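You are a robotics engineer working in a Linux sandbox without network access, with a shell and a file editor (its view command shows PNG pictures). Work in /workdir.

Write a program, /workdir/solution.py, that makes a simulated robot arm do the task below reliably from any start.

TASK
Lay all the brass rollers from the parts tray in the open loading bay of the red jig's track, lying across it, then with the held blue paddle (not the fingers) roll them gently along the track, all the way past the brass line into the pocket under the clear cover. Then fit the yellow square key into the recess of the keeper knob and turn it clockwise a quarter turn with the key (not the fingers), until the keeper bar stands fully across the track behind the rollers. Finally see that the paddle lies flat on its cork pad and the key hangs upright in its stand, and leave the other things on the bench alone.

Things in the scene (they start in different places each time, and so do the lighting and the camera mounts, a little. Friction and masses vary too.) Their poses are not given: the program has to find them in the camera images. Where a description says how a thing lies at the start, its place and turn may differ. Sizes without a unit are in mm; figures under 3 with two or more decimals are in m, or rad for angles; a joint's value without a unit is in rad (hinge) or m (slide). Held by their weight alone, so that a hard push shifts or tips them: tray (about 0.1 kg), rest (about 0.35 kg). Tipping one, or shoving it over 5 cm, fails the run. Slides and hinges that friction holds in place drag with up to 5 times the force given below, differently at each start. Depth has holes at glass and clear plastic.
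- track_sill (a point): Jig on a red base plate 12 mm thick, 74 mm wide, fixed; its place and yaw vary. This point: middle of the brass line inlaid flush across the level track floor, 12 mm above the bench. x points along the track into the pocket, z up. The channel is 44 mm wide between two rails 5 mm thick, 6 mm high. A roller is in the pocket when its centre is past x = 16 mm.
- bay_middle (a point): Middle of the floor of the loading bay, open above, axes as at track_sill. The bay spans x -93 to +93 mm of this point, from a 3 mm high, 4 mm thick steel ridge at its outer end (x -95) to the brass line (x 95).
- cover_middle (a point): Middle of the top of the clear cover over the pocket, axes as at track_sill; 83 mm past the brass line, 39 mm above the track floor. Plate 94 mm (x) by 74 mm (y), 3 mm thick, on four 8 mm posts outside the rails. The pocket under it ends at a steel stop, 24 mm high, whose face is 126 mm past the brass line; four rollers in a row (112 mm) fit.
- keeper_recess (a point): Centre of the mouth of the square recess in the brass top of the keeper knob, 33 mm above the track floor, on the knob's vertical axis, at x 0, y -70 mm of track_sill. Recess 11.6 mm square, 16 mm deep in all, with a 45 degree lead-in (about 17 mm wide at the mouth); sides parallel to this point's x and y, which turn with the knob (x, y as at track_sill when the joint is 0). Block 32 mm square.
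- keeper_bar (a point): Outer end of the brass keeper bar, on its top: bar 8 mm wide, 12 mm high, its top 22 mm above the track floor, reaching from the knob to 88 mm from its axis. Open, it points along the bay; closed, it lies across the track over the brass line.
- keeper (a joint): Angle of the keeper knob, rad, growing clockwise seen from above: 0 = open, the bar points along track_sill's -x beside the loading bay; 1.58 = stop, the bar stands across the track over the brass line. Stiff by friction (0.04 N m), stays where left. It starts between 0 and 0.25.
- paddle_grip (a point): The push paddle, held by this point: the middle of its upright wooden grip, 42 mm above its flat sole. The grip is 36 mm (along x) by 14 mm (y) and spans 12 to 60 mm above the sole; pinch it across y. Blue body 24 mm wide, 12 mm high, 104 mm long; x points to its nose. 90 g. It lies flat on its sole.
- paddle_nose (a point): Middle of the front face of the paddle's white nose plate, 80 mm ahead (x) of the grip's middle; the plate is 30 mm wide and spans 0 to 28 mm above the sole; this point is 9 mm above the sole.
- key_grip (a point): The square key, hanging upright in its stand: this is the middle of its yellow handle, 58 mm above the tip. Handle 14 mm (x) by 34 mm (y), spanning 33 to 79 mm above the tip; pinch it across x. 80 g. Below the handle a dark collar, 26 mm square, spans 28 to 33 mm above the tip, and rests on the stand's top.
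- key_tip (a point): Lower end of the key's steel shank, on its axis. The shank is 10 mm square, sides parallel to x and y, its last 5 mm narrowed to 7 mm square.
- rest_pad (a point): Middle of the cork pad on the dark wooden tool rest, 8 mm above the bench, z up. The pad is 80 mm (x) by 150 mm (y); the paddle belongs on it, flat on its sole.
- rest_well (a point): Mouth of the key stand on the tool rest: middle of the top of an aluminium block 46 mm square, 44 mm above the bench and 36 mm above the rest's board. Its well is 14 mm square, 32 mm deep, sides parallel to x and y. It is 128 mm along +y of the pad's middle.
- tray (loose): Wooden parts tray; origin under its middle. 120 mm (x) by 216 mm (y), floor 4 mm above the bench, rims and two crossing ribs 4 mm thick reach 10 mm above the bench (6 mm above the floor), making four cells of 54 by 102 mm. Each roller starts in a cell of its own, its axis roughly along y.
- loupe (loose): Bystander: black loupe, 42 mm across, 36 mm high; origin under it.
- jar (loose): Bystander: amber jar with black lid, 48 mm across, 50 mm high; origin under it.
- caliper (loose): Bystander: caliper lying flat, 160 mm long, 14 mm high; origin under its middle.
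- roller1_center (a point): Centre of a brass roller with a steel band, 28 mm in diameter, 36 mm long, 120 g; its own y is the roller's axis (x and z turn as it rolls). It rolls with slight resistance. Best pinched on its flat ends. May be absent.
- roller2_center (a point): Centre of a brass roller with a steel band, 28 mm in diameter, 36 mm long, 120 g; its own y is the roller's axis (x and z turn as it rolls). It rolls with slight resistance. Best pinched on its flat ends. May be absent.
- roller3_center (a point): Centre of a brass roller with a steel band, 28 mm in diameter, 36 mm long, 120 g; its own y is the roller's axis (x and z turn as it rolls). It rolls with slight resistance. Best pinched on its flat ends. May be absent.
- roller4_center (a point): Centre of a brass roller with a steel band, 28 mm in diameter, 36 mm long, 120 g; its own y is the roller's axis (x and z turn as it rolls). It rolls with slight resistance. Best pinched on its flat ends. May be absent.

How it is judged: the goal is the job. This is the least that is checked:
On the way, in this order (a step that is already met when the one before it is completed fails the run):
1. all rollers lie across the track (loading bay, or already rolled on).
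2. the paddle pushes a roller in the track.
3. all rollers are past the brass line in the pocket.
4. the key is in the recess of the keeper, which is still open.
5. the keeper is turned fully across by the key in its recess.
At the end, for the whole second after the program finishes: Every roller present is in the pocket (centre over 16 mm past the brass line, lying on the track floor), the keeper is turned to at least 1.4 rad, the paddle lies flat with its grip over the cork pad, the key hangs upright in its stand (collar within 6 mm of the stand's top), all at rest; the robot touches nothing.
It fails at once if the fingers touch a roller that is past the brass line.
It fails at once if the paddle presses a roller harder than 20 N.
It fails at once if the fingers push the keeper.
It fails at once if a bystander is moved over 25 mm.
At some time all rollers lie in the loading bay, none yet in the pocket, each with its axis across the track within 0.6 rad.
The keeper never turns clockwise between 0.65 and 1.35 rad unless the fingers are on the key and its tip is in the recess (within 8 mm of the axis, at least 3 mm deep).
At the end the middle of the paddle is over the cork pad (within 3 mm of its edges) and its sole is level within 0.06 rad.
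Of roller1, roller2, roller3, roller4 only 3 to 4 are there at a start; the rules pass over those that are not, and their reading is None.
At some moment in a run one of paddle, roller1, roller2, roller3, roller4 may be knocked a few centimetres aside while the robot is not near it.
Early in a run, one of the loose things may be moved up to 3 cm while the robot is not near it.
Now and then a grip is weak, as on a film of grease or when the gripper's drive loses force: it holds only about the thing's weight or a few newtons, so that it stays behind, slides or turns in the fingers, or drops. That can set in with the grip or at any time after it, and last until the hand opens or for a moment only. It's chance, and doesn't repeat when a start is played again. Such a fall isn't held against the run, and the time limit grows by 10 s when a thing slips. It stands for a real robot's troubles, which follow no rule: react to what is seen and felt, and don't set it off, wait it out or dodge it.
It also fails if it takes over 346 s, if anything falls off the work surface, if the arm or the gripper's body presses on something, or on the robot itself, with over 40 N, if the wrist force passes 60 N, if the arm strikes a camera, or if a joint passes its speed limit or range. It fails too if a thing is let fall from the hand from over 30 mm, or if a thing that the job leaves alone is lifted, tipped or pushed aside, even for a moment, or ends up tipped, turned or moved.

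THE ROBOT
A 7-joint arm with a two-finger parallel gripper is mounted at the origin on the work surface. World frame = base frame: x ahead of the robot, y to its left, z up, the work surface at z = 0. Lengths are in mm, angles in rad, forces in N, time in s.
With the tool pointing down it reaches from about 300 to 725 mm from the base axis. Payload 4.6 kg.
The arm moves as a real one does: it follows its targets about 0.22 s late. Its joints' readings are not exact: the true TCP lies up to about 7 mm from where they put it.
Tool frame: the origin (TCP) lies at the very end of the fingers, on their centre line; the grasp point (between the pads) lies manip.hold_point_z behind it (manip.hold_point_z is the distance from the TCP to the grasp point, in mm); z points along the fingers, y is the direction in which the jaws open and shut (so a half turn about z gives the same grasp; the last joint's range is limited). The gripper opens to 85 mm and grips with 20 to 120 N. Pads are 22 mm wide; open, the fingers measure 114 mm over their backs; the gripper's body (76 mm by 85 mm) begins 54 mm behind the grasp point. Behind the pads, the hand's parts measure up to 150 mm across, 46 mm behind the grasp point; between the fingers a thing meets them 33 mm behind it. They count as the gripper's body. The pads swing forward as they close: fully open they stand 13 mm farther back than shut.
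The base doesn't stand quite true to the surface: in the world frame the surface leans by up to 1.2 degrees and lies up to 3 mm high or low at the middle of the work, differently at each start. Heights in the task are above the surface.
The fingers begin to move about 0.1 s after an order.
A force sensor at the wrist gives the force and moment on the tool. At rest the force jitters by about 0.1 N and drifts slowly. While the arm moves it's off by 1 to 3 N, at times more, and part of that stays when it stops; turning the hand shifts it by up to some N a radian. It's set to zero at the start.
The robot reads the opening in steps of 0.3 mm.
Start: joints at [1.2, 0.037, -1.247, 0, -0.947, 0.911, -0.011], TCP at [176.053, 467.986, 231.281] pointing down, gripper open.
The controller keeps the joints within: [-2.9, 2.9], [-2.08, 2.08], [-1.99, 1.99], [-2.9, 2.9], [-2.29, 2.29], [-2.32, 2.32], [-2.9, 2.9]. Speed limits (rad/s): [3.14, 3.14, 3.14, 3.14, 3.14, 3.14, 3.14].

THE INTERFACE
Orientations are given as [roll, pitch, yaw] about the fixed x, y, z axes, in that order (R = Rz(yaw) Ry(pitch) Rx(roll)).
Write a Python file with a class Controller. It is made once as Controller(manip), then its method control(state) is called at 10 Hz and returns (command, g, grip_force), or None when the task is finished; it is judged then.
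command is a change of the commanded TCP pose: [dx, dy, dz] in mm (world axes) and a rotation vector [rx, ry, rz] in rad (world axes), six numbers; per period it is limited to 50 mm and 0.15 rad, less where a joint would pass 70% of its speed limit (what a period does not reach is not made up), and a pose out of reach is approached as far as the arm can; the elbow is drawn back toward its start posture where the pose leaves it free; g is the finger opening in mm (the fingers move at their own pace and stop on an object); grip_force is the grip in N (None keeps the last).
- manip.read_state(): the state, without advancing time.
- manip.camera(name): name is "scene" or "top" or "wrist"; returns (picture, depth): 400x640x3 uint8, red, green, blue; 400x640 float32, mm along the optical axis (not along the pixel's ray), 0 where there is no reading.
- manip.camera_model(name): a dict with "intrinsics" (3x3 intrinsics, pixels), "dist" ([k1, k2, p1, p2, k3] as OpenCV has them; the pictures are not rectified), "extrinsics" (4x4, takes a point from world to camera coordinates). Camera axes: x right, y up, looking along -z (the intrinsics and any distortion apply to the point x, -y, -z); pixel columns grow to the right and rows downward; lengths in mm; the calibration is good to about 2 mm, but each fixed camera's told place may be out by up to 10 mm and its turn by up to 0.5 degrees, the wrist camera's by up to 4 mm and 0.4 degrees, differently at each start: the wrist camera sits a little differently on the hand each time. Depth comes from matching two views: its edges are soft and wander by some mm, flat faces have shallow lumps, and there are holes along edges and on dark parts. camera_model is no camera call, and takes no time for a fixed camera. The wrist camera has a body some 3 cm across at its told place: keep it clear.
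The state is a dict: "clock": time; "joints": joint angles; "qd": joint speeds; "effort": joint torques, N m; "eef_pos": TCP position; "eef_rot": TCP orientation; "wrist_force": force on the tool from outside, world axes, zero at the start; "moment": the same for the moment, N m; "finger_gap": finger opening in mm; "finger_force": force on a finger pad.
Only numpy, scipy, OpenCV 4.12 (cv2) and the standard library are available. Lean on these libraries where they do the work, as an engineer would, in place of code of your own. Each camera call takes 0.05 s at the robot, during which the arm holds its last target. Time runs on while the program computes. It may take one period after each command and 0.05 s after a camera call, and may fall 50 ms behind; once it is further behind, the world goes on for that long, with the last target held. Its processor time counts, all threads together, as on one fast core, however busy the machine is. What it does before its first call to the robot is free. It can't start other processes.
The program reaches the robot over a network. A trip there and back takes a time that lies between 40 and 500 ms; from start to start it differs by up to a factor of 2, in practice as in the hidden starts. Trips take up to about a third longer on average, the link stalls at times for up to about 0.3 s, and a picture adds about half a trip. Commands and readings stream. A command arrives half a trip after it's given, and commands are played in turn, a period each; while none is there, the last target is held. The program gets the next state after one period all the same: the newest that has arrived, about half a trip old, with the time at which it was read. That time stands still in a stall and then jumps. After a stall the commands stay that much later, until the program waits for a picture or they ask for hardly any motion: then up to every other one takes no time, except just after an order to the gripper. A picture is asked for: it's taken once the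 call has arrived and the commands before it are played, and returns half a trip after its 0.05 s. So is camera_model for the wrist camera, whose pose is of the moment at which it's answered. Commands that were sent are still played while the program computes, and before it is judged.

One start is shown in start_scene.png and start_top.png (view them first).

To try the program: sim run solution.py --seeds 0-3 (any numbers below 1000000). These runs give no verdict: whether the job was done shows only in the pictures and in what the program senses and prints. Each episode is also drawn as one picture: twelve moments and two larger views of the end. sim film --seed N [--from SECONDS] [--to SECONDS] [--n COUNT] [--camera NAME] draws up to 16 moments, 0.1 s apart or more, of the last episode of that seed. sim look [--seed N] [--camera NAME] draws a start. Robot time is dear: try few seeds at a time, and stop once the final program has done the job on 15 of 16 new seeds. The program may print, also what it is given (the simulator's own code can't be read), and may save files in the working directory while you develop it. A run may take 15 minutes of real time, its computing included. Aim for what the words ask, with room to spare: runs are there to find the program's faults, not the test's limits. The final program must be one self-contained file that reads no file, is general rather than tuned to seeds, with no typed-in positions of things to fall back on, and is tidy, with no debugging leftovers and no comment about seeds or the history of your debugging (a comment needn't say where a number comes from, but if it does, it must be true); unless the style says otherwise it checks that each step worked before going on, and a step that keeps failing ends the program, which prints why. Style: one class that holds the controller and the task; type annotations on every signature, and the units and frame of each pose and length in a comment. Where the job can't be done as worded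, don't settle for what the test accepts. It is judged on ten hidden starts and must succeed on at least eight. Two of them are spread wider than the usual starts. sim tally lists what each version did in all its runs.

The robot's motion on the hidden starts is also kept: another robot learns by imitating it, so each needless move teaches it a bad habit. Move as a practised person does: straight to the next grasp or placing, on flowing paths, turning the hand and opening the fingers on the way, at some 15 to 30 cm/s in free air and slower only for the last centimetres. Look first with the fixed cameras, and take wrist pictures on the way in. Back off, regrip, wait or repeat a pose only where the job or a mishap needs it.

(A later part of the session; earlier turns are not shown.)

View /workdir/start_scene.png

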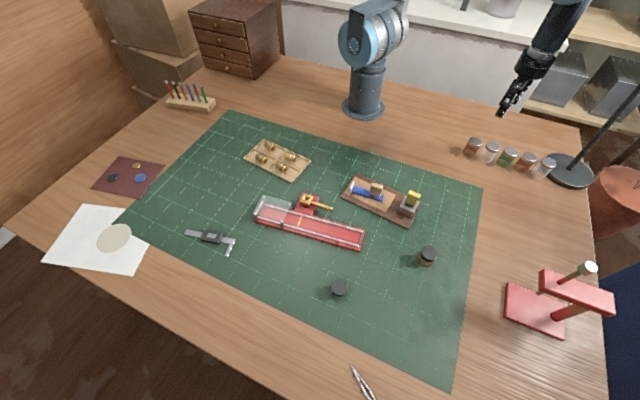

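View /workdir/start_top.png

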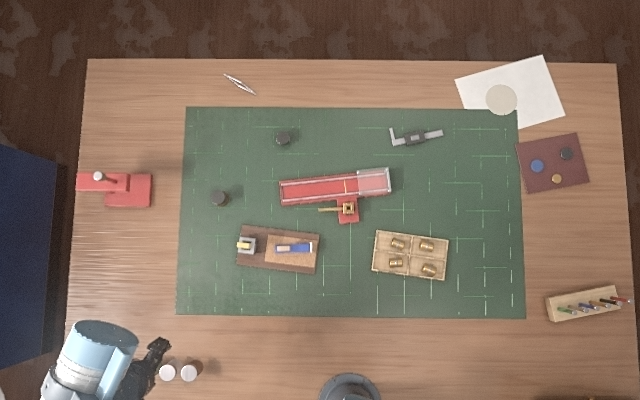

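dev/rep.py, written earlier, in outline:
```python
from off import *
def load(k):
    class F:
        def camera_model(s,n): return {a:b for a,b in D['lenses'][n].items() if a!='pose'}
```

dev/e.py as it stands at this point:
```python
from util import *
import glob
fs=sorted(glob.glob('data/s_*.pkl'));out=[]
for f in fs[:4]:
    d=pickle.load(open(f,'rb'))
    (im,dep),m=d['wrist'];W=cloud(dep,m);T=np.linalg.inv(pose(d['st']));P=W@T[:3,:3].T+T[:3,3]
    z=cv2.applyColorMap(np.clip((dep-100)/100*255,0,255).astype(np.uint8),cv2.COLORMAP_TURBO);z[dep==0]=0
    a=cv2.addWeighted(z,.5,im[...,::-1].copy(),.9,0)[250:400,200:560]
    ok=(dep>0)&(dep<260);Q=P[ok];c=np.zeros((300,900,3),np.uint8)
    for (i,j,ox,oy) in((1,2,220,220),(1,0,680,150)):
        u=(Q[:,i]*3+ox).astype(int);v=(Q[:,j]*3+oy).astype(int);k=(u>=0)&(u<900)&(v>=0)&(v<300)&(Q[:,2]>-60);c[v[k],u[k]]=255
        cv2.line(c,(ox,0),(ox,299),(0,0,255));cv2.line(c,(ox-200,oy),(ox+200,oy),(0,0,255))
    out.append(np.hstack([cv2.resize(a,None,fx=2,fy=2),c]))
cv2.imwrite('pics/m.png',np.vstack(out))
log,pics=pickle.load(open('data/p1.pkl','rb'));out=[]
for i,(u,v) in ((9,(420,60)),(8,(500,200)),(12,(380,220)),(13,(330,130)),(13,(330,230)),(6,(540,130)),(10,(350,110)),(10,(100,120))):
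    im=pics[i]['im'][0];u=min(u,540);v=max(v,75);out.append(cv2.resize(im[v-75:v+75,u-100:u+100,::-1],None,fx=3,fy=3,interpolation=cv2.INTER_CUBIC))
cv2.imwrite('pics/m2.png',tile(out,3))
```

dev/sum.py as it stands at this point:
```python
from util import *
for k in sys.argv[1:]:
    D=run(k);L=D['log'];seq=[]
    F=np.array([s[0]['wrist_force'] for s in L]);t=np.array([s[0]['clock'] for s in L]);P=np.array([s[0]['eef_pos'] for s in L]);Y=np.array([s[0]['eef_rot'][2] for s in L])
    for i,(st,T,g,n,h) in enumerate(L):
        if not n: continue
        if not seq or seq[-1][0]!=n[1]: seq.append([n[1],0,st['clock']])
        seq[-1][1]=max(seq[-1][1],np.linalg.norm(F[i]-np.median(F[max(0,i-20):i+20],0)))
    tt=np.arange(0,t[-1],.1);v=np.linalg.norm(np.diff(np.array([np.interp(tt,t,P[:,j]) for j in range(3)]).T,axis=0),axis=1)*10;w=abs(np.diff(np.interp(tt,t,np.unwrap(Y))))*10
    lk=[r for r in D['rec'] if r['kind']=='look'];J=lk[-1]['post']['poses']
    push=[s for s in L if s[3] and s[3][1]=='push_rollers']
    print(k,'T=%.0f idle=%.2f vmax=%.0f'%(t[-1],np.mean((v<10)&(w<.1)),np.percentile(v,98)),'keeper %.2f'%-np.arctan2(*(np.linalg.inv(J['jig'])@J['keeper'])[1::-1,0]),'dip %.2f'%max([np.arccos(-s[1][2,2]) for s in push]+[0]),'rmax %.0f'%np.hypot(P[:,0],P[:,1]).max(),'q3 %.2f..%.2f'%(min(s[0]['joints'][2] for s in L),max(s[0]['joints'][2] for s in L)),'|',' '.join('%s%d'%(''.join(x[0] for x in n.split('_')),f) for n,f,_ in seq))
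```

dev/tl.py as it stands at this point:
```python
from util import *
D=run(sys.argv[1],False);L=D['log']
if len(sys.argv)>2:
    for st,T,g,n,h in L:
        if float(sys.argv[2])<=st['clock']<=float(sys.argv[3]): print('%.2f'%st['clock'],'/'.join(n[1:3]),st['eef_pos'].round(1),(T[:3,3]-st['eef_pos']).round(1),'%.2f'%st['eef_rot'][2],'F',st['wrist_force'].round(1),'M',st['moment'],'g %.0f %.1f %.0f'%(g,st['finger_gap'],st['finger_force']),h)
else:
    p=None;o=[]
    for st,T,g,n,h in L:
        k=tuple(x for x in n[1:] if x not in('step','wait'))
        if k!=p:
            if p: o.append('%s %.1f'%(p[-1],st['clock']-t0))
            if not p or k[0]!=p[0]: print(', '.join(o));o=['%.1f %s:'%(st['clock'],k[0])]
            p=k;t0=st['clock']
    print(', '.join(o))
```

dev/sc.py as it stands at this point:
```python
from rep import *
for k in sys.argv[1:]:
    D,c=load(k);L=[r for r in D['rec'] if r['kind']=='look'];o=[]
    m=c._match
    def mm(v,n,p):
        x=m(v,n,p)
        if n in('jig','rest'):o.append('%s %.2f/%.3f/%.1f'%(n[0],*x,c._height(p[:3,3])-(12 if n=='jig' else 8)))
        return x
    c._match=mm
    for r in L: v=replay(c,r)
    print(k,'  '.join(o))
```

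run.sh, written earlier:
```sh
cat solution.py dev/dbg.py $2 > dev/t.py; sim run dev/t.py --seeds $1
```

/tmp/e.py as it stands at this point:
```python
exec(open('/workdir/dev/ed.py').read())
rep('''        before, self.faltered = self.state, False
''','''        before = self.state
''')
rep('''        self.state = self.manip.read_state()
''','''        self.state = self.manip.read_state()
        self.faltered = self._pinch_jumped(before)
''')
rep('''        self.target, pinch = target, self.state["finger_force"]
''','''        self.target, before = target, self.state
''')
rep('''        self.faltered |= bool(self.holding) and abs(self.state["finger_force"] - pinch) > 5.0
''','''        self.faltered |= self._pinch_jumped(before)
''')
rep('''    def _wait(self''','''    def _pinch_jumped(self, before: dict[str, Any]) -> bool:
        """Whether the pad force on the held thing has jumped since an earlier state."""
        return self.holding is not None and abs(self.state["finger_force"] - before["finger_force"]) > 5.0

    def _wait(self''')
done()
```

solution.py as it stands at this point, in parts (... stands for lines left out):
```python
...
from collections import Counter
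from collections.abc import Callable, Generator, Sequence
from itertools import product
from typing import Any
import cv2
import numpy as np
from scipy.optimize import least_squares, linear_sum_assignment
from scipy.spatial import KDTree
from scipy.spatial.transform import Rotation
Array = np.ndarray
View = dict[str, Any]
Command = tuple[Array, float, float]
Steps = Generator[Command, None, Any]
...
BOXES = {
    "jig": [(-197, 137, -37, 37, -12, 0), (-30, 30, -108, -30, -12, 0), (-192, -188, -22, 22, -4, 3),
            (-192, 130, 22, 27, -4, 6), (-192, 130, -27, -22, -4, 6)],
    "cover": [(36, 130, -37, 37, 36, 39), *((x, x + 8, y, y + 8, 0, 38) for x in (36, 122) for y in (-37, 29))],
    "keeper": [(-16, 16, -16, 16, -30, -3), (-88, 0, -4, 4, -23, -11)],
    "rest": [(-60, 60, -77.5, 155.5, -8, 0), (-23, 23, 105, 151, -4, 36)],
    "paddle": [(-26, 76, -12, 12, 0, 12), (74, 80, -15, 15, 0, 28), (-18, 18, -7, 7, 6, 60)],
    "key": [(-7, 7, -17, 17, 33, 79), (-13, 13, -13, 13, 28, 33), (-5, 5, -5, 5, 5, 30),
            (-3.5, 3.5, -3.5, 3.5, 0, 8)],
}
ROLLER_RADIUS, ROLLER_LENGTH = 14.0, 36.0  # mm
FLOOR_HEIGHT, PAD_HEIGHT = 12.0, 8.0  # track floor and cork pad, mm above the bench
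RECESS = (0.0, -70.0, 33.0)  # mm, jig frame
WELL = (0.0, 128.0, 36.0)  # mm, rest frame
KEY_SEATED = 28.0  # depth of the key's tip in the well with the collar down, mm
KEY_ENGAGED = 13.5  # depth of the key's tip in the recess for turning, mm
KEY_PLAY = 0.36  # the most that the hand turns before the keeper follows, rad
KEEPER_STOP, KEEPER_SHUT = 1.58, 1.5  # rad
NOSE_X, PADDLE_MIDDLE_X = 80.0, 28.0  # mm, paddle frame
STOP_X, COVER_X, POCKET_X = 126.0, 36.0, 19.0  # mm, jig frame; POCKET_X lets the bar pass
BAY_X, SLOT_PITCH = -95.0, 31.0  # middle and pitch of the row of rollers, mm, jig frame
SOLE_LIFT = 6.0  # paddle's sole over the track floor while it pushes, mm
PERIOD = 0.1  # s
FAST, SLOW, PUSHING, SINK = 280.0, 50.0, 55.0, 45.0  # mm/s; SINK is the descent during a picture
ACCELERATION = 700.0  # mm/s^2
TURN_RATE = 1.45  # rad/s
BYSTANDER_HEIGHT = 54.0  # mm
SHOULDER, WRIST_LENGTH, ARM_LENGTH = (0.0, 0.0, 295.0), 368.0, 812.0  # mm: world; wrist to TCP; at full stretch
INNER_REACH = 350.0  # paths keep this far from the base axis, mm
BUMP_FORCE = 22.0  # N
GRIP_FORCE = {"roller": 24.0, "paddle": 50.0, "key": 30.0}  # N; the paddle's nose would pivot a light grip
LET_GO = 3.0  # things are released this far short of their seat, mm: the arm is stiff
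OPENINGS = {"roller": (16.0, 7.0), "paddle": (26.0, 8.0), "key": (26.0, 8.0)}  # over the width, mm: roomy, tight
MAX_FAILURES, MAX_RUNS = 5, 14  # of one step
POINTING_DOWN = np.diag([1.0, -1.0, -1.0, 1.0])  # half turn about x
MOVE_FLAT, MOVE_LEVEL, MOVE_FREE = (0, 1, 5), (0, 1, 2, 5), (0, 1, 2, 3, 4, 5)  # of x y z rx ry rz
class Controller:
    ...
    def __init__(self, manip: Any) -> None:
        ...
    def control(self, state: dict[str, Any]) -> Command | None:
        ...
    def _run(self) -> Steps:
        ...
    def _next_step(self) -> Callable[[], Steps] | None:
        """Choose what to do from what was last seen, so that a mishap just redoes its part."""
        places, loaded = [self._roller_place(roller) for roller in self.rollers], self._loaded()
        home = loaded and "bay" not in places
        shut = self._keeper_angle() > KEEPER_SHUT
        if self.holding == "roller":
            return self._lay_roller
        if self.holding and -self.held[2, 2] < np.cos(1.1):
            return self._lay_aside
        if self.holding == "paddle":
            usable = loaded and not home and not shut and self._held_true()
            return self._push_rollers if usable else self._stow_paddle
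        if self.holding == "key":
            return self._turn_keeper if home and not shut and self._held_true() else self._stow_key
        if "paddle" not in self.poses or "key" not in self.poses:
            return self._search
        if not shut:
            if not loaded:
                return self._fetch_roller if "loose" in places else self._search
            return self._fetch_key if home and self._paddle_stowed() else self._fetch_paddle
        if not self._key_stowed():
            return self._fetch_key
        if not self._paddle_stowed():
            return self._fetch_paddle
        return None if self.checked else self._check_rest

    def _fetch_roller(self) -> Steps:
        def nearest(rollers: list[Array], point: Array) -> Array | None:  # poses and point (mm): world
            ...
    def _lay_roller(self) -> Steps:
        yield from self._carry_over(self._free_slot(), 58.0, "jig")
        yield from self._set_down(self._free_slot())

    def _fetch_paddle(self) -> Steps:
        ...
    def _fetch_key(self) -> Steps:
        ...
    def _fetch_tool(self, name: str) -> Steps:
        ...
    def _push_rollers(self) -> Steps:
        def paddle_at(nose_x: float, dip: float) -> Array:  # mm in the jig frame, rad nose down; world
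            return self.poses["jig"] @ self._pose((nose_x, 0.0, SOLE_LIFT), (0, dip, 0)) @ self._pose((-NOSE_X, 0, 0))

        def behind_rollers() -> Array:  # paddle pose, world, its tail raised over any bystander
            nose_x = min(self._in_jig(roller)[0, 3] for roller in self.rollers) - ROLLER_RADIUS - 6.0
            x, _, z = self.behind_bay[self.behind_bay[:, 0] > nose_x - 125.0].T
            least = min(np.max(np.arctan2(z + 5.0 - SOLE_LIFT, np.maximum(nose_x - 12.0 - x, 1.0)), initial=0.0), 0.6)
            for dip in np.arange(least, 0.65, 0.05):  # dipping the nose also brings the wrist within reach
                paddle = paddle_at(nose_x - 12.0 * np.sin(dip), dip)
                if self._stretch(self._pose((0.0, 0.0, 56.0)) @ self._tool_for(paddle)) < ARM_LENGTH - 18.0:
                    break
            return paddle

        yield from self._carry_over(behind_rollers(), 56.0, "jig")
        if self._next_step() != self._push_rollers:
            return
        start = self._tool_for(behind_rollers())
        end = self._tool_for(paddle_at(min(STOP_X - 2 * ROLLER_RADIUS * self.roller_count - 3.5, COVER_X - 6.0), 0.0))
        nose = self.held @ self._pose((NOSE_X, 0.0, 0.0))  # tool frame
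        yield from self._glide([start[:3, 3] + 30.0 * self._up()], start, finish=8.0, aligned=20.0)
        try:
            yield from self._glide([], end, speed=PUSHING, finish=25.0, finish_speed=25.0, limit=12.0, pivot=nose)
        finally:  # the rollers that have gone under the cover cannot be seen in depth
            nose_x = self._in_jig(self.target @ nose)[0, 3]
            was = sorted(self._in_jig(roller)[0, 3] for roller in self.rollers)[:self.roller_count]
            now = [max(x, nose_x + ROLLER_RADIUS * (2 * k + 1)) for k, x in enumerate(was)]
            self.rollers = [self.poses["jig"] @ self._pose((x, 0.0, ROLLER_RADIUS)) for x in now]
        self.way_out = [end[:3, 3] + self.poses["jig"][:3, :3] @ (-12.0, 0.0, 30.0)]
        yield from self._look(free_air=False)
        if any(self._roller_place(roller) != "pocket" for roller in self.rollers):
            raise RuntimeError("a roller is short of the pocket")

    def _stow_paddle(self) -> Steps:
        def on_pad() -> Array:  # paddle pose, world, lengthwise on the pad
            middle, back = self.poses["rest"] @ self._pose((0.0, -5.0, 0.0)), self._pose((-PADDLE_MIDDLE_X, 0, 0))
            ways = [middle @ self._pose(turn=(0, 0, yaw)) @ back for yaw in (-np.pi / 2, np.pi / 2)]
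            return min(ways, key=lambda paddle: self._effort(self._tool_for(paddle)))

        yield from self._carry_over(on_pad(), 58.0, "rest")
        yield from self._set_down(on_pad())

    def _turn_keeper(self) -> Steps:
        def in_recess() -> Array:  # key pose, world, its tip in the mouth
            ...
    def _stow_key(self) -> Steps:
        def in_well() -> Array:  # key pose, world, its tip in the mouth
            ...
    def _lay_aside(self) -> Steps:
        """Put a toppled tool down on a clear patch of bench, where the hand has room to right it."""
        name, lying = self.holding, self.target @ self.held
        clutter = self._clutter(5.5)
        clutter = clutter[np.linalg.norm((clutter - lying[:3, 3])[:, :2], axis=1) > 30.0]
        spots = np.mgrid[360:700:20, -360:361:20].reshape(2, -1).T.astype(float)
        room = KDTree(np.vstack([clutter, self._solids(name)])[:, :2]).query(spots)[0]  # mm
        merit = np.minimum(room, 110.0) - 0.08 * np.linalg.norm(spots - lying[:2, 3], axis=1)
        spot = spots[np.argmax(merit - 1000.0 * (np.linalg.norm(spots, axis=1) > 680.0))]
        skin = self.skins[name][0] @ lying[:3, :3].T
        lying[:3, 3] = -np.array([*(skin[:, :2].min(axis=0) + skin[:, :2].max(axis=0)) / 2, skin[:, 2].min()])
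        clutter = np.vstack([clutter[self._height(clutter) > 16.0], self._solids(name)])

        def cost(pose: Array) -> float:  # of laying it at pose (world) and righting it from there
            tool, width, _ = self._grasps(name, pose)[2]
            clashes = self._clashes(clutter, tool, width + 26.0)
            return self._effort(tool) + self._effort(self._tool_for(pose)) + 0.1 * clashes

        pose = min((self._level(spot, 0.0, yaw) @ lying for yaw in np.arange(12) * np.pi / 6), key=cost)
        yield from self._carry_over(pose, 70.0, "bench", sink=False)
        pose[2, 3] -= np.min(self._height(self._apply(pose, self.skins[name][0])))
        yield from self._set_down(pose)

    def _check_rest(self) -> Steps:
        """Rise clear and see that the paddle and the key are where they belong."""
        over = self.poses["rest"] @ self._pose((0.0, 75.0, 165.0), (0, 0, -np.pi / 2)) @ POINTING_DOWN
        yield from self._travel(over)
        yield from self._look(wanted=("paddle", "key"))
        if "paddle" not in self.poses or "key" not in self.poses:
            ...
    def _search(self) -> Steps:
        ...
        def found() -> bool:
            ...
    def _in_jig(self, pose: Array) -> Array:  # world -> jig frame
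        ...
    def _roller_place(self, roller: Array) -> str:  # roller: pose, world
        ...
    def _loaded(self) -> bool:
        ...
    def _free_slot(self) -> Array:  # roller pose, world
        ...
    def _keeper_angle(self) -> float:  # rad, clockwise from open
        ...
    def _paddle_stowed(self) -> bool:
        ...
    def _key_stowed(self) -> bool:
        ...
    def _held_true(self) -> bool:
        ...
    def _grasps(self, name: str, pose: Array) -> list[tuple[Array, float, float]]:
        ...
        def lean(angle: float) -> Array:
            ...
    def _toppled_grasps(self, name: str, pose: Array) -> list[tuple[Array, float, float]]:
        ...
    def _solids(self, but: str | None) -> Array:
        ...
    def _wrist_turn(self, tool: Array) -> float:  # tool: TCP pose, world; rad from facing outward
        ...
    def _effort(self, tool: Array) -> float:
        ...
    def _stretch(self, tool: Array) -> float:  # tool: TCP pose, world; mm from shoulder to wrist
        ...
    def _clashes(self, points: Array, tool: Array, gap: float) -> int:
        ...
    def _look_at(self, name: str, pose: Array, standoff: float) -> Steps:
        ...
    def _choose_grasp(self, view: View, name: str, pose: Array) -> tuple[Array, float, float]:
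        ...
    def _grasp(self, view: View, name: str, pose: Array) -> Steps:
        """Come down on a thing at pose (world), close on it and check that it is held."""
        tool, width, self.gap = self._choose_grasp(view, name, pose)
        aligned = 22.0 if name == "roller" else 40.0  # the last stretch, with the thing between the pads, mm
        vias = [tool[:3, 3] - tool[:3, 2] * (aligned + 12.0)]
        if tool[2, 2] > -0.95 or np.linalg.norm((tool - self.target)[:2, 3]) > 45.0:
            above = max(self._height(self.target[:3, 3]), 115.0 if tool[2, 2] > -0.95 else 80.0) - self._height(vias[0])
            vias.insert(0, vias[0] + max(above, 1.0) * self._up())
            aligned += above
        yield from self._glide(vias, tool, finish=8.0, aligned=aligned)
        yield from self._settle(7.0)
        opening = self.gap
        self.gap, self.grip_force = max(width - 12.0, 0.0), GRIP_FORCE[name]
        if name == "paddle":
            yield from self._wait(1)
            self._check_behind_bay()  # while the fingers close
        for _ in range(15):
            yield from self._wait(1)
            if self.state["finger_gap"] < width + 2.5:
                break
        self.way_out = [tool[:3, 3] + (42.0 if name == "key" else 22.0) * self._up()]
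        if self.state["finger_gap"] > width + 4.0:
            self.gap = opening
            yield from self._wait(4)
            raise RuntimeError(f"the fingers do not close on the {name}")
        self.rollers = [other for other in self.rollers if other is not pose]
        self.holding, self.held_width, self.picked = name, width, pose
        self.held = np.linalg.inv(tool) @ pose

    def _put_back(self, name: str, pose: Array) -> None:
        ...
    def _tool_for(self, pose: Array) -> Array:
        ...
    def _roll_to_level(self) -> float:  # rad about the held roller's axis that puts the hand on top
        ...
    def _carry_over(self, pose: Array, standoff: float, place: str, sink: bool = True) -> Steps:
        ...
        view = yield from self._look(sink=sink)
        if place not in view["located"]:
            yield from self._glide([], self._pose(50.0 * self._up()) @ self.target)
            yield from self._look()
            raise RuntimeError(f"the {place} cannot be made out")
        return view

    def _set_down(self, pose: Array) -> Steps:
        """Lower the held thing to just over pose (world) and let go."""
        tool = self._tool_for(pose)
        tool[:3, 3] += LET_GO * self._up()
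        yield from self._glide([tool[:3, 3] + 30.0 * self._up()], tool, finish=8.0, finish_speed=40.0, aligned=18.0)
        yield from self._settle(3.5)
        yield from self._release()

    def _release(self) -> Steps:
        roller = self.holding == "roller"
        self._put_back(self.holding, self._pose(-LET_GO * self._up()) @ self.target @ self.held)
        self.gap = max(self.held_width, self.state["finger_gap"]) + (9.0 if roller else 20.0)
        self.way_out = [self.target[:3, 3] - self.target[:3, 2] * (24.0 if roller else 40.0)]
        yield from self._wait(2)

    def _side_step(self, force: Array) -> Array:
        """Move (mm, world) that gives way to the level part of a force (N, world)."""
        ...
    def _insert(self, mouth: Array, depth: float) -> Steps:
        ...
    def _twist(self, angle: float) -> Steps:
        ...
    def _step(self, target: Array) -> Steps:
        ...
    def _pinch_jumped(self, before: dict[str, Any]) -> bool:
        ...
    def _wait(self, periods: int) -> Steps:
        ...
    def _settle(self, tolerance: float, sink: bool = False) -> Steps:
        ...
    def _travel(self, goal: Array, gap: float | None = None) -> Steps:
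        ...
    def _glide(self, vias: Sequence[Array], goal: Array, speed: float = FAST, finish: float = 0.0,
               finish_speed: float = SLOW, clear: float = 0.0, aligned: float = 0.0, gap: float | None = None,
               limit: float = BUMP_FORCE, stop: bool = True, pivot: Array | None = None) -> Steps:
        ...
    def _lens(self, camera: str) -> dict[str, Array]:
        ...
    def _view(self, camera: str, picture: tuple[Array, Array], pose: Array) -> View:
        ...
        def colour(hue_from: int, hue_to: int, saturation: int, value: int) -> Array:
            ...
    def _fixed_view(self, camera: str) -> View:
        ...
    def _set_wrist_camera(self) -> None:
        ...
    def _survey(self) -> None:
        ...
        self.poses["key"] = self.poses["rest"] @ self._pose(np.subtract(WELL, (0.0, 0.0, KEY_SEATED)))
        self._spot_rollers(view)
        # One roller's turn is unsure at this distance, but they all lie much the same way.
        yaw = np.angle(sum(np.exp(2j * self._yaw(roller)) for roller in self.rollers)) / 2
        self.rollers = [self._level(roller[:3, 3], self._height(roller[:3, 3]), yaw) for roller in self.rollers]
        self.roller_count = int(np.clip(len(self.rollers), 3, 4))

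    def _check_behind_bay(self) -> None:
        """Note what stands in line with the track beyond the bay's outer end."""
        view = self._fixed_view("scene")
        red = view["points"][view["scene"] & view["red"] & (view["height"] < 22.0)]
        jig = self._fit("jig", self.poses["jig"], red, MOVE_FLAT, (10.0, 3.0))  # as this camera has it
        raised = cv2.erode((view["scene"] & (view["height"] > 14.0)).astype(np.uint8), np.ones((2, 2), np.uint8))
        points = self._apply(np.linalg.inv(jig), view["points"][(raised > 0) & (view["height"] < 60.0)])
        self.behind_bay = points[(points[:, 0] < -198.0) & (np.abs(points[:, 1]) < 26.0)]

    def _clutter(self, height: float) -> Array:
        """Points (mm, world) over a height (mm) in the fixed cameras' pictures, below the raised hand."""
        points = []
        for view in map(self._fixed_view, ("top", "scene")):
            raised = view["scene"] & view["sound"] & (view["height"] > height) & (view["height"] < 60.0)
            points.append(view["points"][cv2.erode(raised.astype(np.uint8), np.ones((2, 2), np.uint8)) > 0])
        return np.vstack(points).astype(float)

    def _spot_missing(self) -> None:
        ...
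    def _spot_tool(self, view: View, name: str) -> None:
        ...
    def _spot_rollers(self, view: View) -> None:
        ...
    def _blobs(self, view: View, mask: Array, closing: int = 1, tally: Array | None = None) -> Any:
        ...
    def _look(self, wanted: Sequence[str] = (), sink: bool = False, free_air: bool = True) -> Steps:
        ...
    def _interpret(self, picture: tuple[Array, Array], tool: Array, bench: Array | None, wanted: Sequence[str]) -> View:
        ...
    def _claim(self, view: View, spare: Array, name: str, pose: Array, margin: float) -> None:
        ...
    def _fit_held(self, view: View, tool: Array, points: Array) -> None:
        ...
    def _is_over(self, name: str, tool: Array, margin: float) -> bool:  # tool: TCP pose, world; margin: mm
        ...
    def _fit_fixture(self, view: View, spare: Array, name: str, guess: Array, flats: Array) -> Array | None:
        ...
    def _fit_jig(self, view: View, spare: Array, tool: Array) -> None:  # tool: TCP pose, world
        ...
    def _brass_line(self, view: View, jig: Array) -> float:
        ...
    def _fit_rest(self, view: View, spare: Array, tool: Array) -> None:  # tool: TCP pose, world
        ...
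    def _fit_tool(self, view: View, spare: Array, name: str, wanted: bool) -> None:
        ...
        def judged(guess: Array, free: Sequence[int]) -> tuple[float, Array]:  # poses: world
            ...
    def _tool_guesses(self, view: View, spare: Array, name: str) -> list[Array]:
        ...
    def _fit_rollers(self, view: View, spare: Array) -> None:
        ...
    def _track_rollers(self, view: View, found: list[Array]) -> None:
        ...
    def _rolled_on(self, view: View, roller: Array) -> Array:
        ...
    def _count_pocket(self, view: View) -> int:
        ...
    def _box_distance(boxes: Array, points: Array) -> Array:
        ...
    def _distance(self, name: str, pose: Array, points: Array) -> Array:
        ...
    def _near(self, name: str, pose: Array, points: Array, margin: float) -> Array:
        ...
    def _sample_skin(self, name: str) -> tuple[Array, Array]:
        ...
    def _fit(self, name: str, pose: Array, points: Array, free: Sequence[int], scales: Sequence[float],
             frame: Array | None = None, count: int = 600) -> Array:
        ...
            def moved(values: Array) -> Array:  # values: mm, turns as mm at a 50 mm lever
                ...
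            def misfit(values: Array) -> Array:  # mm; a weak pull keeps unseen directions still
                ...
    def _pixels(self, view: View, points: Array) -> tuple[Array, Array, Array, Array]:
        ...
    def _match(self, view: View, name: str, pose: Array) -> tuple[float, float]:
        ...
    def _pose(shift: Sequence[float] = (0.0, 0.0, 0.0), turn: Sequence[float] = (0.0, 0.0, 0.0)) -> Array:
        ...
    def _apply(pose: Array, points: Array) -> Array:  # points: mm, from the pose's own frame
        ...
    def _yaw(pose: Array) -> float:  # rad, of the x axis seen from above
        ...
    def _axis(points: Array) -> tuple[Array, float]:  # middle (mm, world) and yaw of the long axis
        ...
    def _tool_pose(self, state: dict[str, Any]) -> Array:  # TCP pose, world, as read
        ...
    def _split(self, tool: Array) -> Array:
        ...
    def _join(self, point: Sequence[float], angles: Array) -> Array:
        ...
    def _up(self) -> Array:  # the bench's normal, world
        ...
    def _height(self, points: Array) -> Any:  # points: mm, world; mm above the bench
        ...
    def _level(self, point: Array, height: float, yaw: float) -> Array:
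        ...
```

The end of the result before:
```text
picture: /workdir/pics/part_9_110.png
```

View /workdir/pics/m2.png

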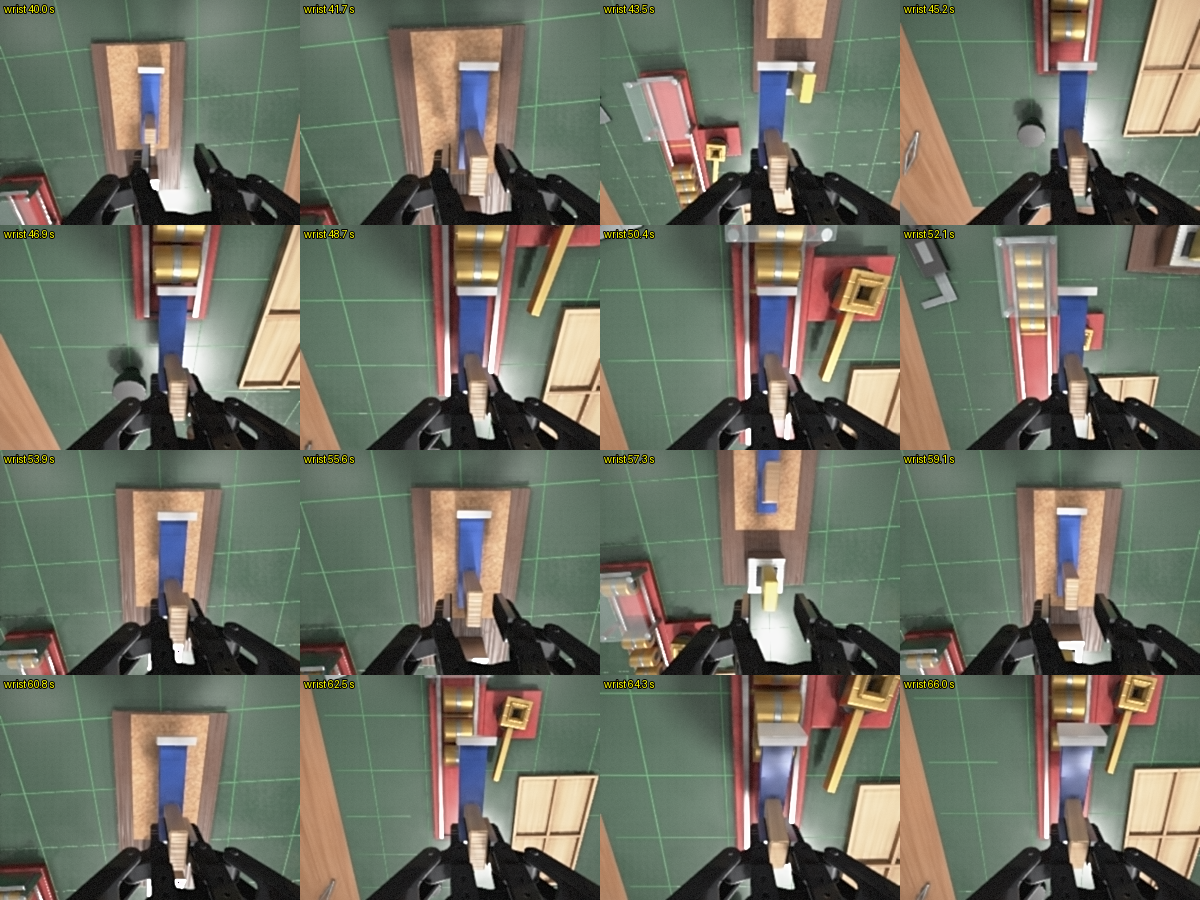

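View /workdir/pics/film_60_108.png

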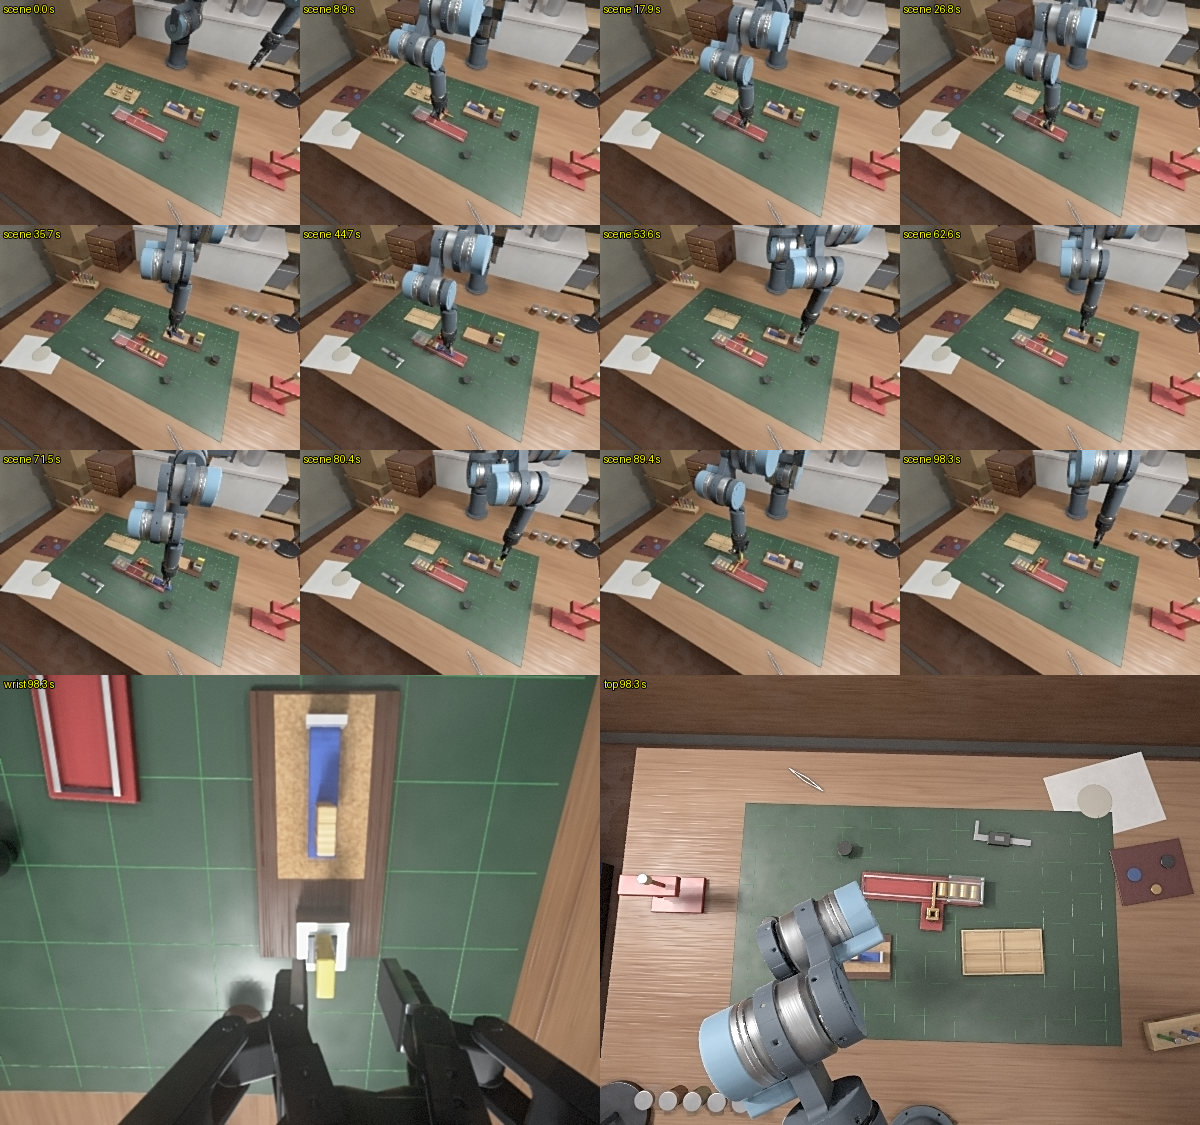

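```bash
cd /workdir/dev && cat off.py util.py | head -70; cat > trk.py <<'EOF'
from rep import *
import glob,time
def probe(c,view):
    red = view["points"][view["scene"] & view["red"] & (view["height"] < 22.0)]
    jig = c._fit("jig", c.poses["jig"], red, solution.MOVE_FLAT, (10.0, 3.0))
    out=[]
    for m in ((view["height"]>28)&(view["height"]<50),(view["height"]>28)&(view["height"]<50)&view['brass']):
        P=c._apply(np.linalg.inv(jig),view['points'][m&view['scene']])
        x=np.sort(P[(np.abs(P[:,1])<22)&(P[:,0]>-200)&(P[:,0]<30),0])
        out.append((len(x),x[[0,4,9,19]].round() if len(x)>19 else x.round()))
    return out,(np.linalg.inv(c.poses['jig'])@jig)[:2,3].round()
for d in sorted(glob.glob('/workdir/data/r_*')):
    k=d.split('_')[-1];D,c=load(k);R=D['rec']
    for i,r in enumerate(R):
        if r['kind']=='scene' and R[i-1]['kind']=='look':
            for a,x in R[i-1]['post'].items(): setattr(c,a,x)
            c.manip.camera=lambda n:r['pic'];t=time.process_time()
            o=probe(c,c._fixed_view('scene'))
            print(k,round(r['t']),round(min([c._in_jig(x)[0,3] for x in c.rollers if c._roller_place(x)!='loose'],default=999)),o,round(time.process_time()-t,2))
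EOF
python3 trk.py
```

```text
import sys;sys.path.insert(0,'/workdir')
from util import *
import solution,time,glob
class Fake:
    hold_point_z=18.7
    def __init__(s,d): s.d=d
    def camera(s,c): return s.d[c][0]
    def camera_model(s,c): return s.d[c][1]
def proj(view,P):
    Q=(P-view['pose'][:3,3])@view['pose'][:3,:3];Q[:,2]=np.maximum(Q[:,2],30);Q[:,:2]=np.clip(Q[:,:2],-1.6*Q[:,2:],1.6*Q[:,2:])
    return cv2.projectPoints(Q,np.zeros(3),np.zeros(3),view['lens']['intrinsics'],view['lens']['dist'])[0][:,0]
def draw(im,view,items,s=1):
    o=cv2.resize(im[...,::-1].copy(),None,fx=s,fy=s,interpolation=cv2.INTER_CUBIC)
    for n,T in items:
        L=[]
        if n=='roller':
            a=np.linspace(0,2*np.pi,25)
            L=[np.c_[14*np.cos(a),a*0+y,14*np.sin(a)] for y in(-18,18)]+[np.array([[0,-18,14],[0,18,14.]])]
        else:
            for b in solution.BOXES[n]:
                c=np.array([[b[0],b[2],b[5]],[b[1],b[2],b[5]],[b[1],b[3],b[5]],[b[0],b[3],b[5]],[b[0],b[2],b[5]]],float)
                L.append(np.vstack([np.linspace(c[i],c[i+1],8) for i in range(4)]))
        for l in L:
            uv=(proj(view,l@T[:3,:3].T+T[:3,3])+.5)*s-.5
            cv2.polylines(o,[(uv*8).astype(np.int32)],False,(255,255,0) if n in('jig','rest') else (255,0,255),1,cv2.LINE_AA,3)
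    return o
def items(c,tool=None):
    r=[(n,T) for n,T in c.poses.items() if n!=c.holding]+[('roller',T) for T in c.rollers]
    if c.holding and tool is not None: r.append((c.holding,tool@c.held))
    return r
if __name__=='__main__':
    out=[]
    for f in sorted(glob.glob('data/s_*.pkl')):
        d=pickle.load(open(f,'rb'));c=solution.Controller(Fake(d));c.state=d['st'];t=time.process_time();c._survey();t=time.process_time()-t
        v=c._fixed_view('top');J=c.poses['jig']
        lo=[c._in_jig(c._pose(b.mean(0)))[:2,3].round() for b in c._blobs(v,(v['height']>25)&~v['brass']) if len(b)>60]
        print(round(t,2),c.mount[:3,3]-[84.68,-20.75,-143.75],len(c.rollers),J[:2,3],round(c._yaw(J),2),[l for l in lo if l[0]<-120 and l[1]>-40],[round(c._yaw(r)%np.pi,1) for r in c.rollers])
        v['pose']=v['pose'].copy();v['pose'][2,3]+=(c.bench-v['plane'])@[550,0,1]
        out.append(draw(d['top'][0][0],v,items(c),2)[220:660,340:1000])
    cv2.imwrite('pics/m.png',tile(out[:12],3))
import pickle,numpy as np,cv2,sys
from scipy.spatial.transform import Rotation as R
np.set_printoptions(precision=2,suppress=True,linewidth=200)
def cloud(dep,m):
    v,u=np.mgrid[:400,:640]
    n=cv2.undistortPoints(np.stack([u,v],-1).reshape(-1,1,2).astype(float),m['intrinsics'],m['dist']).reshape(400,640,2)
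    C=np.linalg.inv(m['extrinsics']);return np.stack([n[...,0]*dep,-n[...,1]*dep,-dep],-1)@C[:3,:3].T+C[:3,3]
def plane(W,ok):
    P=W[ok][::7]; c=np.array([0,0,np.median(P[:,2])])
    for t in (12,6,3,2,2):
        A=np.c_[P[:,:2],np.ones(len(P))]; k=abs(A@c-P[:,2])<t; c=np.linalg.lstsq(A[k],P[k,2],rcond=None)[0]
    return c,np.std((A@c-P[:,2])[k])
def tile(ims,n):
    ims=list(ims)
    while len(ims)%n: ims.append(np.zeros_like(ims[0]))
    return np.vstack([np.hstack(ims[i:i+n]) for i in range(0,len(ims),n)])
def pose(st):
    T=np.eye(4);T[:3,:3]=R.from_euler('xyz',st['eef_rot']).as_matrix();T[:3,3]=st['eef_pos'];return T

def run(k,pics=True):
    import glob
    d=f'/workdir/data/r_{k}';log=[];f=open(d+'/log','rb')
    try:
        while 1: log.append(pickle.load(f))
    except EOFError: pass
    return dict(log=log,lenses=pickle.load(open(d+'/lenses','rb')),rec=[pickle.load(open(p,'rb')) for p in sorted(glob.glob(d+'/rec*'))] if pics else [])
3861 37 -116 ([(326, array([-129., -128., -126., -123.])), (317, array([-129., -128., -126., -123.]))], array([ 5., -8.])) 0.2
3861 65 -116 ([(302, array([-132., -130., -129., -126.])), (299, array([-132., -130., -129., -126.]))], array([ 6., -8.])) 0.1
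4639 41 -134 ([(421, array([-146., -145., -144., -141.])), (421, array([-146., -145., -144., -141.]))], array([-4., -1.])) 0.16
4639 60 4 ([(183, array([-12., -10.,  -9.,  -7.])), (183, array([-12., -10.,  -9.,  -7.]))], array([-3., -0.])) 0.08
4717 39 -143 ([(435, array([-155., -154., -152., -150.])), (358, array([-155., -154., -152., -146.]))], array([-1., -5.])) 0.16
4800 33 -127 ([(197, array([-142., -141., -140., -138.])), (153, array([-142., -141., -140., -135.]))], array([-0., -2.])) 0.14
5614 36 -99 ([(248, array([-112., -110., -109., -106.])), (246, array([-112., -110., -109., -106.]))], array([ 1., -1.])) 0.14
5614 65 -99 ([(226, array([-112., -111., -109., -107.])), (226, array([-112., -111., -109., -107.]))], array([ 1., -3.])) 0.06
5787 42 -138 ([(439, array([-147., -146., -145., -143.])), (436, array([-147., -146., -145., -143.]))], array([ 0., -5.])) 0.16
6419 28 -128 ([(354, array([-142., -141., -140., -138.])), (300, array([-142., -141., -140., -138.]))], array([ 4., -8.])) 0.19
6419 39 -128 ([(333, array([-142., -141., -140., -138.])), (280, array([-142., -141., -140., -138.]))], array([ 5., -1.])) 0.07
6419 76 44 ([(8, array([28., 28., 29., 29., 29., 30., 30., 30.])), (8, array([28., 28., 29., 29., 29., 30., 30., 30.]))], array([ 4., -6.])) 0.09
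6565 30 -103 ([(378, array([-118., -116., -116., -114.])), (374, array([-118., -116., -116., -114.]))], array([ 1., -7.])) 0.17
7074 32 -127 ([(310, array([-142., -140., -139., -137.])), (308, array([-142., -140., -139., -137.]))], array([-1., -1.])) 0.16
7074 63 44 ([(5, array([-1.,  2.,  2.,  4.,  5.])), (5, array([-1.,  2.,  2.,  4.,  5.]))], array([-1.,  0.])) 0.06
7101 29 -104 ([(320, array([-120., -119., -118., -116.])), (316, array([-120., -119., -117., -115.]))], array([  4., -13.])) 0.19
7153 49 -143 ([(417, array([-154., -154., -152., -150.])), (412, array([-154., -154., -152., -150.]))], array([ 3., -2.])) 0.16
7641 39 -144 ([(441, array([-158., -157., -156., -154.])), (416, array([-158., -157., -156., -154.]))], array([-2., -0.])) 0.14
7668 32 -105 ([(283, array([-115., -114., -113., -110.])), (281, array([-115., -114., -113., -110.]))], array([ 1., -3.])) 0.16
7668 53 45 ([(0, array([], dtype=float64)), (0, array([], dtype=float64))], array([ 2., -0.])) 0.05
7688 31 -103 ([(327, array([-116., -115., -114., -113.])), (262, array([-116., -115., -114., -108.]))], array([-0., -0.])) 0.15
8014 41 -142 ([(379, array([-158., -157., -155., -153.])), (328, array([-158., -157., -155., -152.]))], array([-2., -5.])) 0.16
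8014 54 -142 ([(343, array([-155., -154., -152., -149.])), (292, array([-155., -154., -151., -146.]))], array([-1., -5.])) 0.08
8228 41 -135 ([(437, array([-147., -145., -144., -141.])), (433, array([-147., -145., -144., -141.]))], array([-5., -7.])) 0.16
```

```bash
cd /workdir && cat > /tmp/e.py <<'EOF'
exec(open('/workdir/dev/ed.py').read())
between('''    def _check_behind_bay(self)''','''    def _clutter(self''','''    def _check_track(self) -> None:
        """Note from the scene camera the hindmost roller in the bay, and what stands beyond the bay."""
        view = self._fixed_view("scene")
        points, height = view["points"], np.where(view["scene"], view["height"], 0.0)
        red = points[view["scene"] & view["red"] & (height < 22.0)]
        to_jig = np.linalg.inv(self._fit("jig", self.poses["jig"], red, MOVE_FLAT, (10.0, 3.0)))  # for this camera
        if not self.holding:
            raised = cv2.erode((height > 14.0).astype(np.uint8), np.ones((2, 2), np.uint8))
            standing = self._apply(to_jig, points[(raised > 0) & (height < 60.0)])
            self.behind_bay = standing[(standing[:, 0] < -198.0) & (np.abs(standing[:, 1]) < 26.0)]
        x, y, _ = self._apply(to_jig, points[view["brass"] & (height > 28.0) & (height < 48.0)]).T
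        along = np.sort(x[(np.abs(y) < 22.0) & (x > -192.0) & (x < -2.0)])  # mm, jig frame
        if len(along) >= 25 and self._loaded():
            self.rollers.sort(key=lambda roller: self._in_jig(roller)[0, 3])
            hindmost = max(along[9] + 11.0, -174.0)  # its centre, mm, jig frame
            if hindmost < self._in_jig(self.rollers[0])[0, 3] - 15.0:
                self.rollers[0] = self.poses["jig"] @ self._pose((hindmost, 0.0, ROLLER_RADIUS))

''')
rep("self._check_behind_bay()","self._check_track()")
rep('''        yield from self._carry_over(behind_rollers(), 56.0, "jig")
        if self._next_step() != self._push_rollers:
            return
''','''        aim = behind_rollers()
        yield from self._carry_over(aim, 56.0, "jig")
        if self._next_step() != self._push_rollers or np.linalg.norm((behind_rollers() - aim)[:3, 3]) > 15.0:
            self._check_track()  # a roller that has moved may be hidden under the paddle
            return
''')
rep('''        yield from self._set_down(on_pad())
''','''        yield from self._lower(on_pad())
        self._check_track()  # while the hand arrives: a roller that has come back out needs the paddle
        if self._next_step() != self._push_rollers:
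            yield from self._release()
''')
rep('''        yield from self._set_down(self._free_slot())
''','''        yield from self._lower(self._free_slot())
        yield from self._release()
''')
rep('''        yield from self._set_down(pose)
''','''        yield from self._lower(pose)
        yield from self._release()
''')
rep('''    def _set_down(self, pose: Array) -> Steps:
        """Lower the held thing to just over pose (world) and let go."""''','''    def _lower(self, pose: Array) -> Steps:
        """Bring the held thing down to just over pose (world)."""''')
rep('''        yield from self._settle(3.5)
        yield from self._release()

    def _release(self) -> Steps:
''','''
    def _release(self) -> Steps:
        yield from self._settle(3.5)
''')
done()
EOF
python3 /tmp/e.py; grep -n set_down solution.py; sh run.sh 110-110; sh run.sh 105-105
```

```text
seed 110: ran (80.88 s, 0.95 s of it while the program computed)
  peaks (forces smoothed over 0.04 s; joint_speed as a share of its limit): {'wrist_N': 13.52, 'joint_speed': 0.42}
  printed:
    log 8096
    Done: rollers in the pocket, keeper shut, paddle and key put away
seed 110 drawn, picture: /workdir/pics/film_61_110.png
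1 run
seed 105: ran (65.23 s, 0.62 s of it while the program computed)
  peaks (forces smoothed over 0.04 s; joint_speed as a share of its limit): {'wrist_N': 15.28, 'joint_speed': 0.56}
  printed:
    log 8381
    15.5 s, lay roller: the roller slipped out of the fingers
    Done: rollers in the pocket, keeper shut, paddle and key put away
seed 105 drawn, picture: /workdir/pics/film_62_105.png
1 run
```

```bash
cd /workdir && python3 dev/sum.py 8096 8381; python3 dev/tl.py 8096 | tail -9; python3 dev/tl.py 8381 | tail -8; cd dev; cat > sc.py <<'EOF'
from rep import *
import glob
for d in sorted(glob.glob('/workdir/data/r_*')):
    k=d.split('_')[-1];D,c=load(k);L=[r for r in D['rec'] if r['kind']=='look'];o=[]
    for i,r in enumerate(L):
        if r['step'][1] in('fetch_paddle','fetch_key','check_rest'):
            v=replay(c,r)
            for n in {'fetch_paddle':['paddle'],'fetch_key':['key'],'check_rest':['paddle','key']}[r['step'][1]]:
                if n in c.poses: o.append((i,n[0],*np.round(c._match(v,n,c.poses[n]),2).tolist(),round(r['cpu'],2)))
    print(k,o)
EOF
python3 sc.py; cd ..; sim film --seed 105 --from 44 --to 55 --n 12 --camera wrist
```

```text
8096 T=79 idle=0.22 vmax=275 keeper 1.60 dip 0.22 rmax 735 q3 -1.59..-0.75 | fr2 lr13 fr1 lr12 fr2 lr11 fr2 lr13 fp2 pr12 sp1 pr2 sp1 fk1 tk10 sk5 cr1
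8381 T=64 idle=0.22 vmax=274 keeper 1.61 dip 0.02 rmax 755 q3 -1.66..-0.46 | fr1 lr12 fr2 lr11 fr1 lr12 fr2 lr12 fp2 pr15 sp1 fk1 tk8 sk10 cr1
33.2 fetch_paddle:, glide 2.3, settle 0.6, glide 1.2, settle 0.3, grasp 0.5
38.2 push_rollers:, glide 2.7, settle 0.5, glide 5.0, settle 0.3
46.8 stow_paddle:, glide 2.5, settle 0.3, glide 1.1
50.6 push_rollers:, glide 2.6, settle 0.4, glide 3.2, settle 0.4
57.4 stow_paddle:, glide 2.5, settle 0.3, glide 1.0, settle 0.4, release 0.2
61.8 fetch_key:, glide 1.1, settle 0.5, glide 1.1, settle 0.3, grasp 0.7
65.5 turn_keeper:, glide 1.6, settle 0.5, glide 1.0, insert 1.2, twist 2.1, settle 0.4, twist 0.7
73.0 stow_key:, glide 1.2, settle 0.5, glide 1.0, insert 1.8, release 0.2
77.7 check_rest:, glide 0.9
27.2 lay_roller:, glide 2.3, settle 0.5, glide 1.0, settle 0.3, release 0.2
31.5 fetch_paddle:, glide 1.3, settle 0.5, glide 1.1, settle 0.3, grasp 0.5
35.3 push_rollers:, glide 1.6, settle 0.5, glide 5.2, settle 0.3
42.9 stow_paddle:, glide 1.8, settle 0.4, glide 1.0, settle 0.4, release 0.2
46.7 fetch_key:, glide 1.1, settle 0.4, glide 1.0, settle 0.3, grasp 0.5
50.0 turn_keeper:, glide 1.7, settle 0.5, glide 1.0, insert 1.2, twist 2.2, settle 0.4, twist 0.6
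57.5 stow_key:, glide 1.5, settle 0.4, glide 0.9, insert 1.6, release 0.2
62.1 check_rest:, glide 0.9
3861 [(7, 'p', 0.75, 0.01, 0.05), (8, 'p', 0.94, 0.0, 0.15), (10, 'p', 0.88, 0.0, 0.04), (12, 'p', 0.42, 0.02, 0.13), (16, 'k', 0.72, 0.0, 0.04), (17, 'k', 0.8, 0.06, 0.21), (19, 'k', 0.8, 0.0, 0.03), (21, 'k', 0.64, 0.01, 0.05), (25, 'p', 0.75, 0.0, 0.05), (25, 'k', 0.65, 0.04, 0.05)]
4639 [(8, 'p', 0.74, 0.01, 0.05), (12, 'k', 0.64, 0.03, 0.27), (13, 'p', 0.76, 0.01, 0.06), (17, 'k', 0.66, 0.02, 0.28)]
4717 [(8, 'p', 0.75, 0.01, 0.06), (16, 'k', 0.63, 0.02, 0.04), (20, 'p', 0.72, 0.0, 0.05), (20, 'k', 0.63, 0.01, 0.05)]
4800 [(6, 'p', 0.74, 0.01, 0.06), (10, 'k', 0.66, 0.02, 0.05), (13, 'k', 0.59, 0.01, 0.22), (15, 'p', 0.73, 0.0, 0.21), (15, 'k', 0.59, 0.01, 0.21)]
5614 [(8, 'p', 0.75, 0.0, 0.05), (9, 'p', 0.93, 0.0, 0.14), (11, 'p', 0.73, 0.05, 0.03), (13, 'p', 0.69, 0.02, 0.05), (17, 'k', 0.71, 0.01, 0.05), (18, 'k', 0.87, 0.01, 0.06)]
5787 [(8, 'p', 0.79, 0.01, 0.08), (12, 'k', 0.67, 0.01, 0.24), (16, 'p', 0.77, 0.0, 0.05), (16, 'k', 0.62, 0.01, 0.05)]
6419 [(6, 'p', 0.74, 0.0, 0.06), (9, 'p', 0.75, 0.01, 0.06), (13, 'k', 0.67, 0.01, 0.05), (16, 'k', 0.64, 0.0, 0.13), (19, 'p', 0.76, 0.0, 0.11), (21, 'k', 0.66, 0.01, 0.04), (22, 'k', 0.68, 0.02, 0.05), (26, 'p', 0.75, 0.0, 0.06), (26, 'k', 0.61, 0.0, 0.06)]
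6565 [(6, 'p', 0.77, 0.0, 0.05), (10, 'k', 0.67, 0.01, 0.04), (14, 'p', 0.75, 0.0, 0.06), (14, 'k', 0.63, 0.01, 0.06)]
7074 [(6, 'p', 0.72, 0.01, 0.07), (10, 'k', 0.68, 0.0, 0.05), (14, 'p', 0.74, 0.0, 0.05), (16, 'p', 0.77, 0.0, 0.05), (16, 'k', 0.61, 0.01, 0.05)]
7101 [(6, 'p', 0.76, 0.0, 0.05), (10, 'k', 0.66, 0.02, 0.05), (14, 'p', 0.74, 0.0, 0.05), (14, 'k', 0.65, 0.01, 0.05)]
7153 [(10, 'p', 0.76, 0.0, 0.05), (15, 'k', 0.69, 0.01, 0.04), (21, 'p', 0.77, 0.0, 0.04), (21, 'k', 0.61, 0.0, 0.04)]
7641 [(8, 'p', 0.77, 0.02, 0.07)]
7668 [(6, 'p', 0.75, 0.02, 0.11), (10, 'k', 0.69, 0.02, 0.31), (11, 'p', 0.73, 0.02, 0.06), (13, 'k', 0.65, 0.01, 0.26), (17, 'p', 0.75, 0.0, 0.2), (17, 'k', 0.58, 0.01, 0.2)]
7688 [(6, 'p', 0.77, 0.0, 0.05), (10, 'k', 0.65, 0.0, 0.05), (14, 'p', 0.77, 0.0, 0.05), (14, 'k', 0.62, 0.01, 0.05)]
8014 [(8, 'p', 0.78, 0.01, 0.04), (11, 'p', 0.77, 0.0, 0.04), (15, 'k', 0.67, 0.01, 0.04), (19, 'p', 0.75, 0.0, 0.04), (19, 'k', 0.63, 0.02, 0.04)]
8096 [(8, 'p', 0.73, 0.0, 0.05), (15, 'k', 0.64, 0.01, 0.05), (19, 'p', 0.75, 0.0, 0.06), (19, 'k', 0.63, 0.01, 0.06)]
8228 [(8, 'p', 0.74, 0.0, 0.08), (12, 'k', 0.7, 0.01, 0.05), (16, 'p', 0.78, 0.0, 0.05), (16, 'k', 0.67, 0.01, 0.05)]
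8381 [(7, 'p', 0.77, 0.01, 0.06), (11, 'k', 0.67, 0.0, 0.04), (15, 'p', 0.75, 0.0, 0.04), (15, 'k', 0.59, 0.02, 0.04)]
picture: /workdir/pics/part_10_105.png
```

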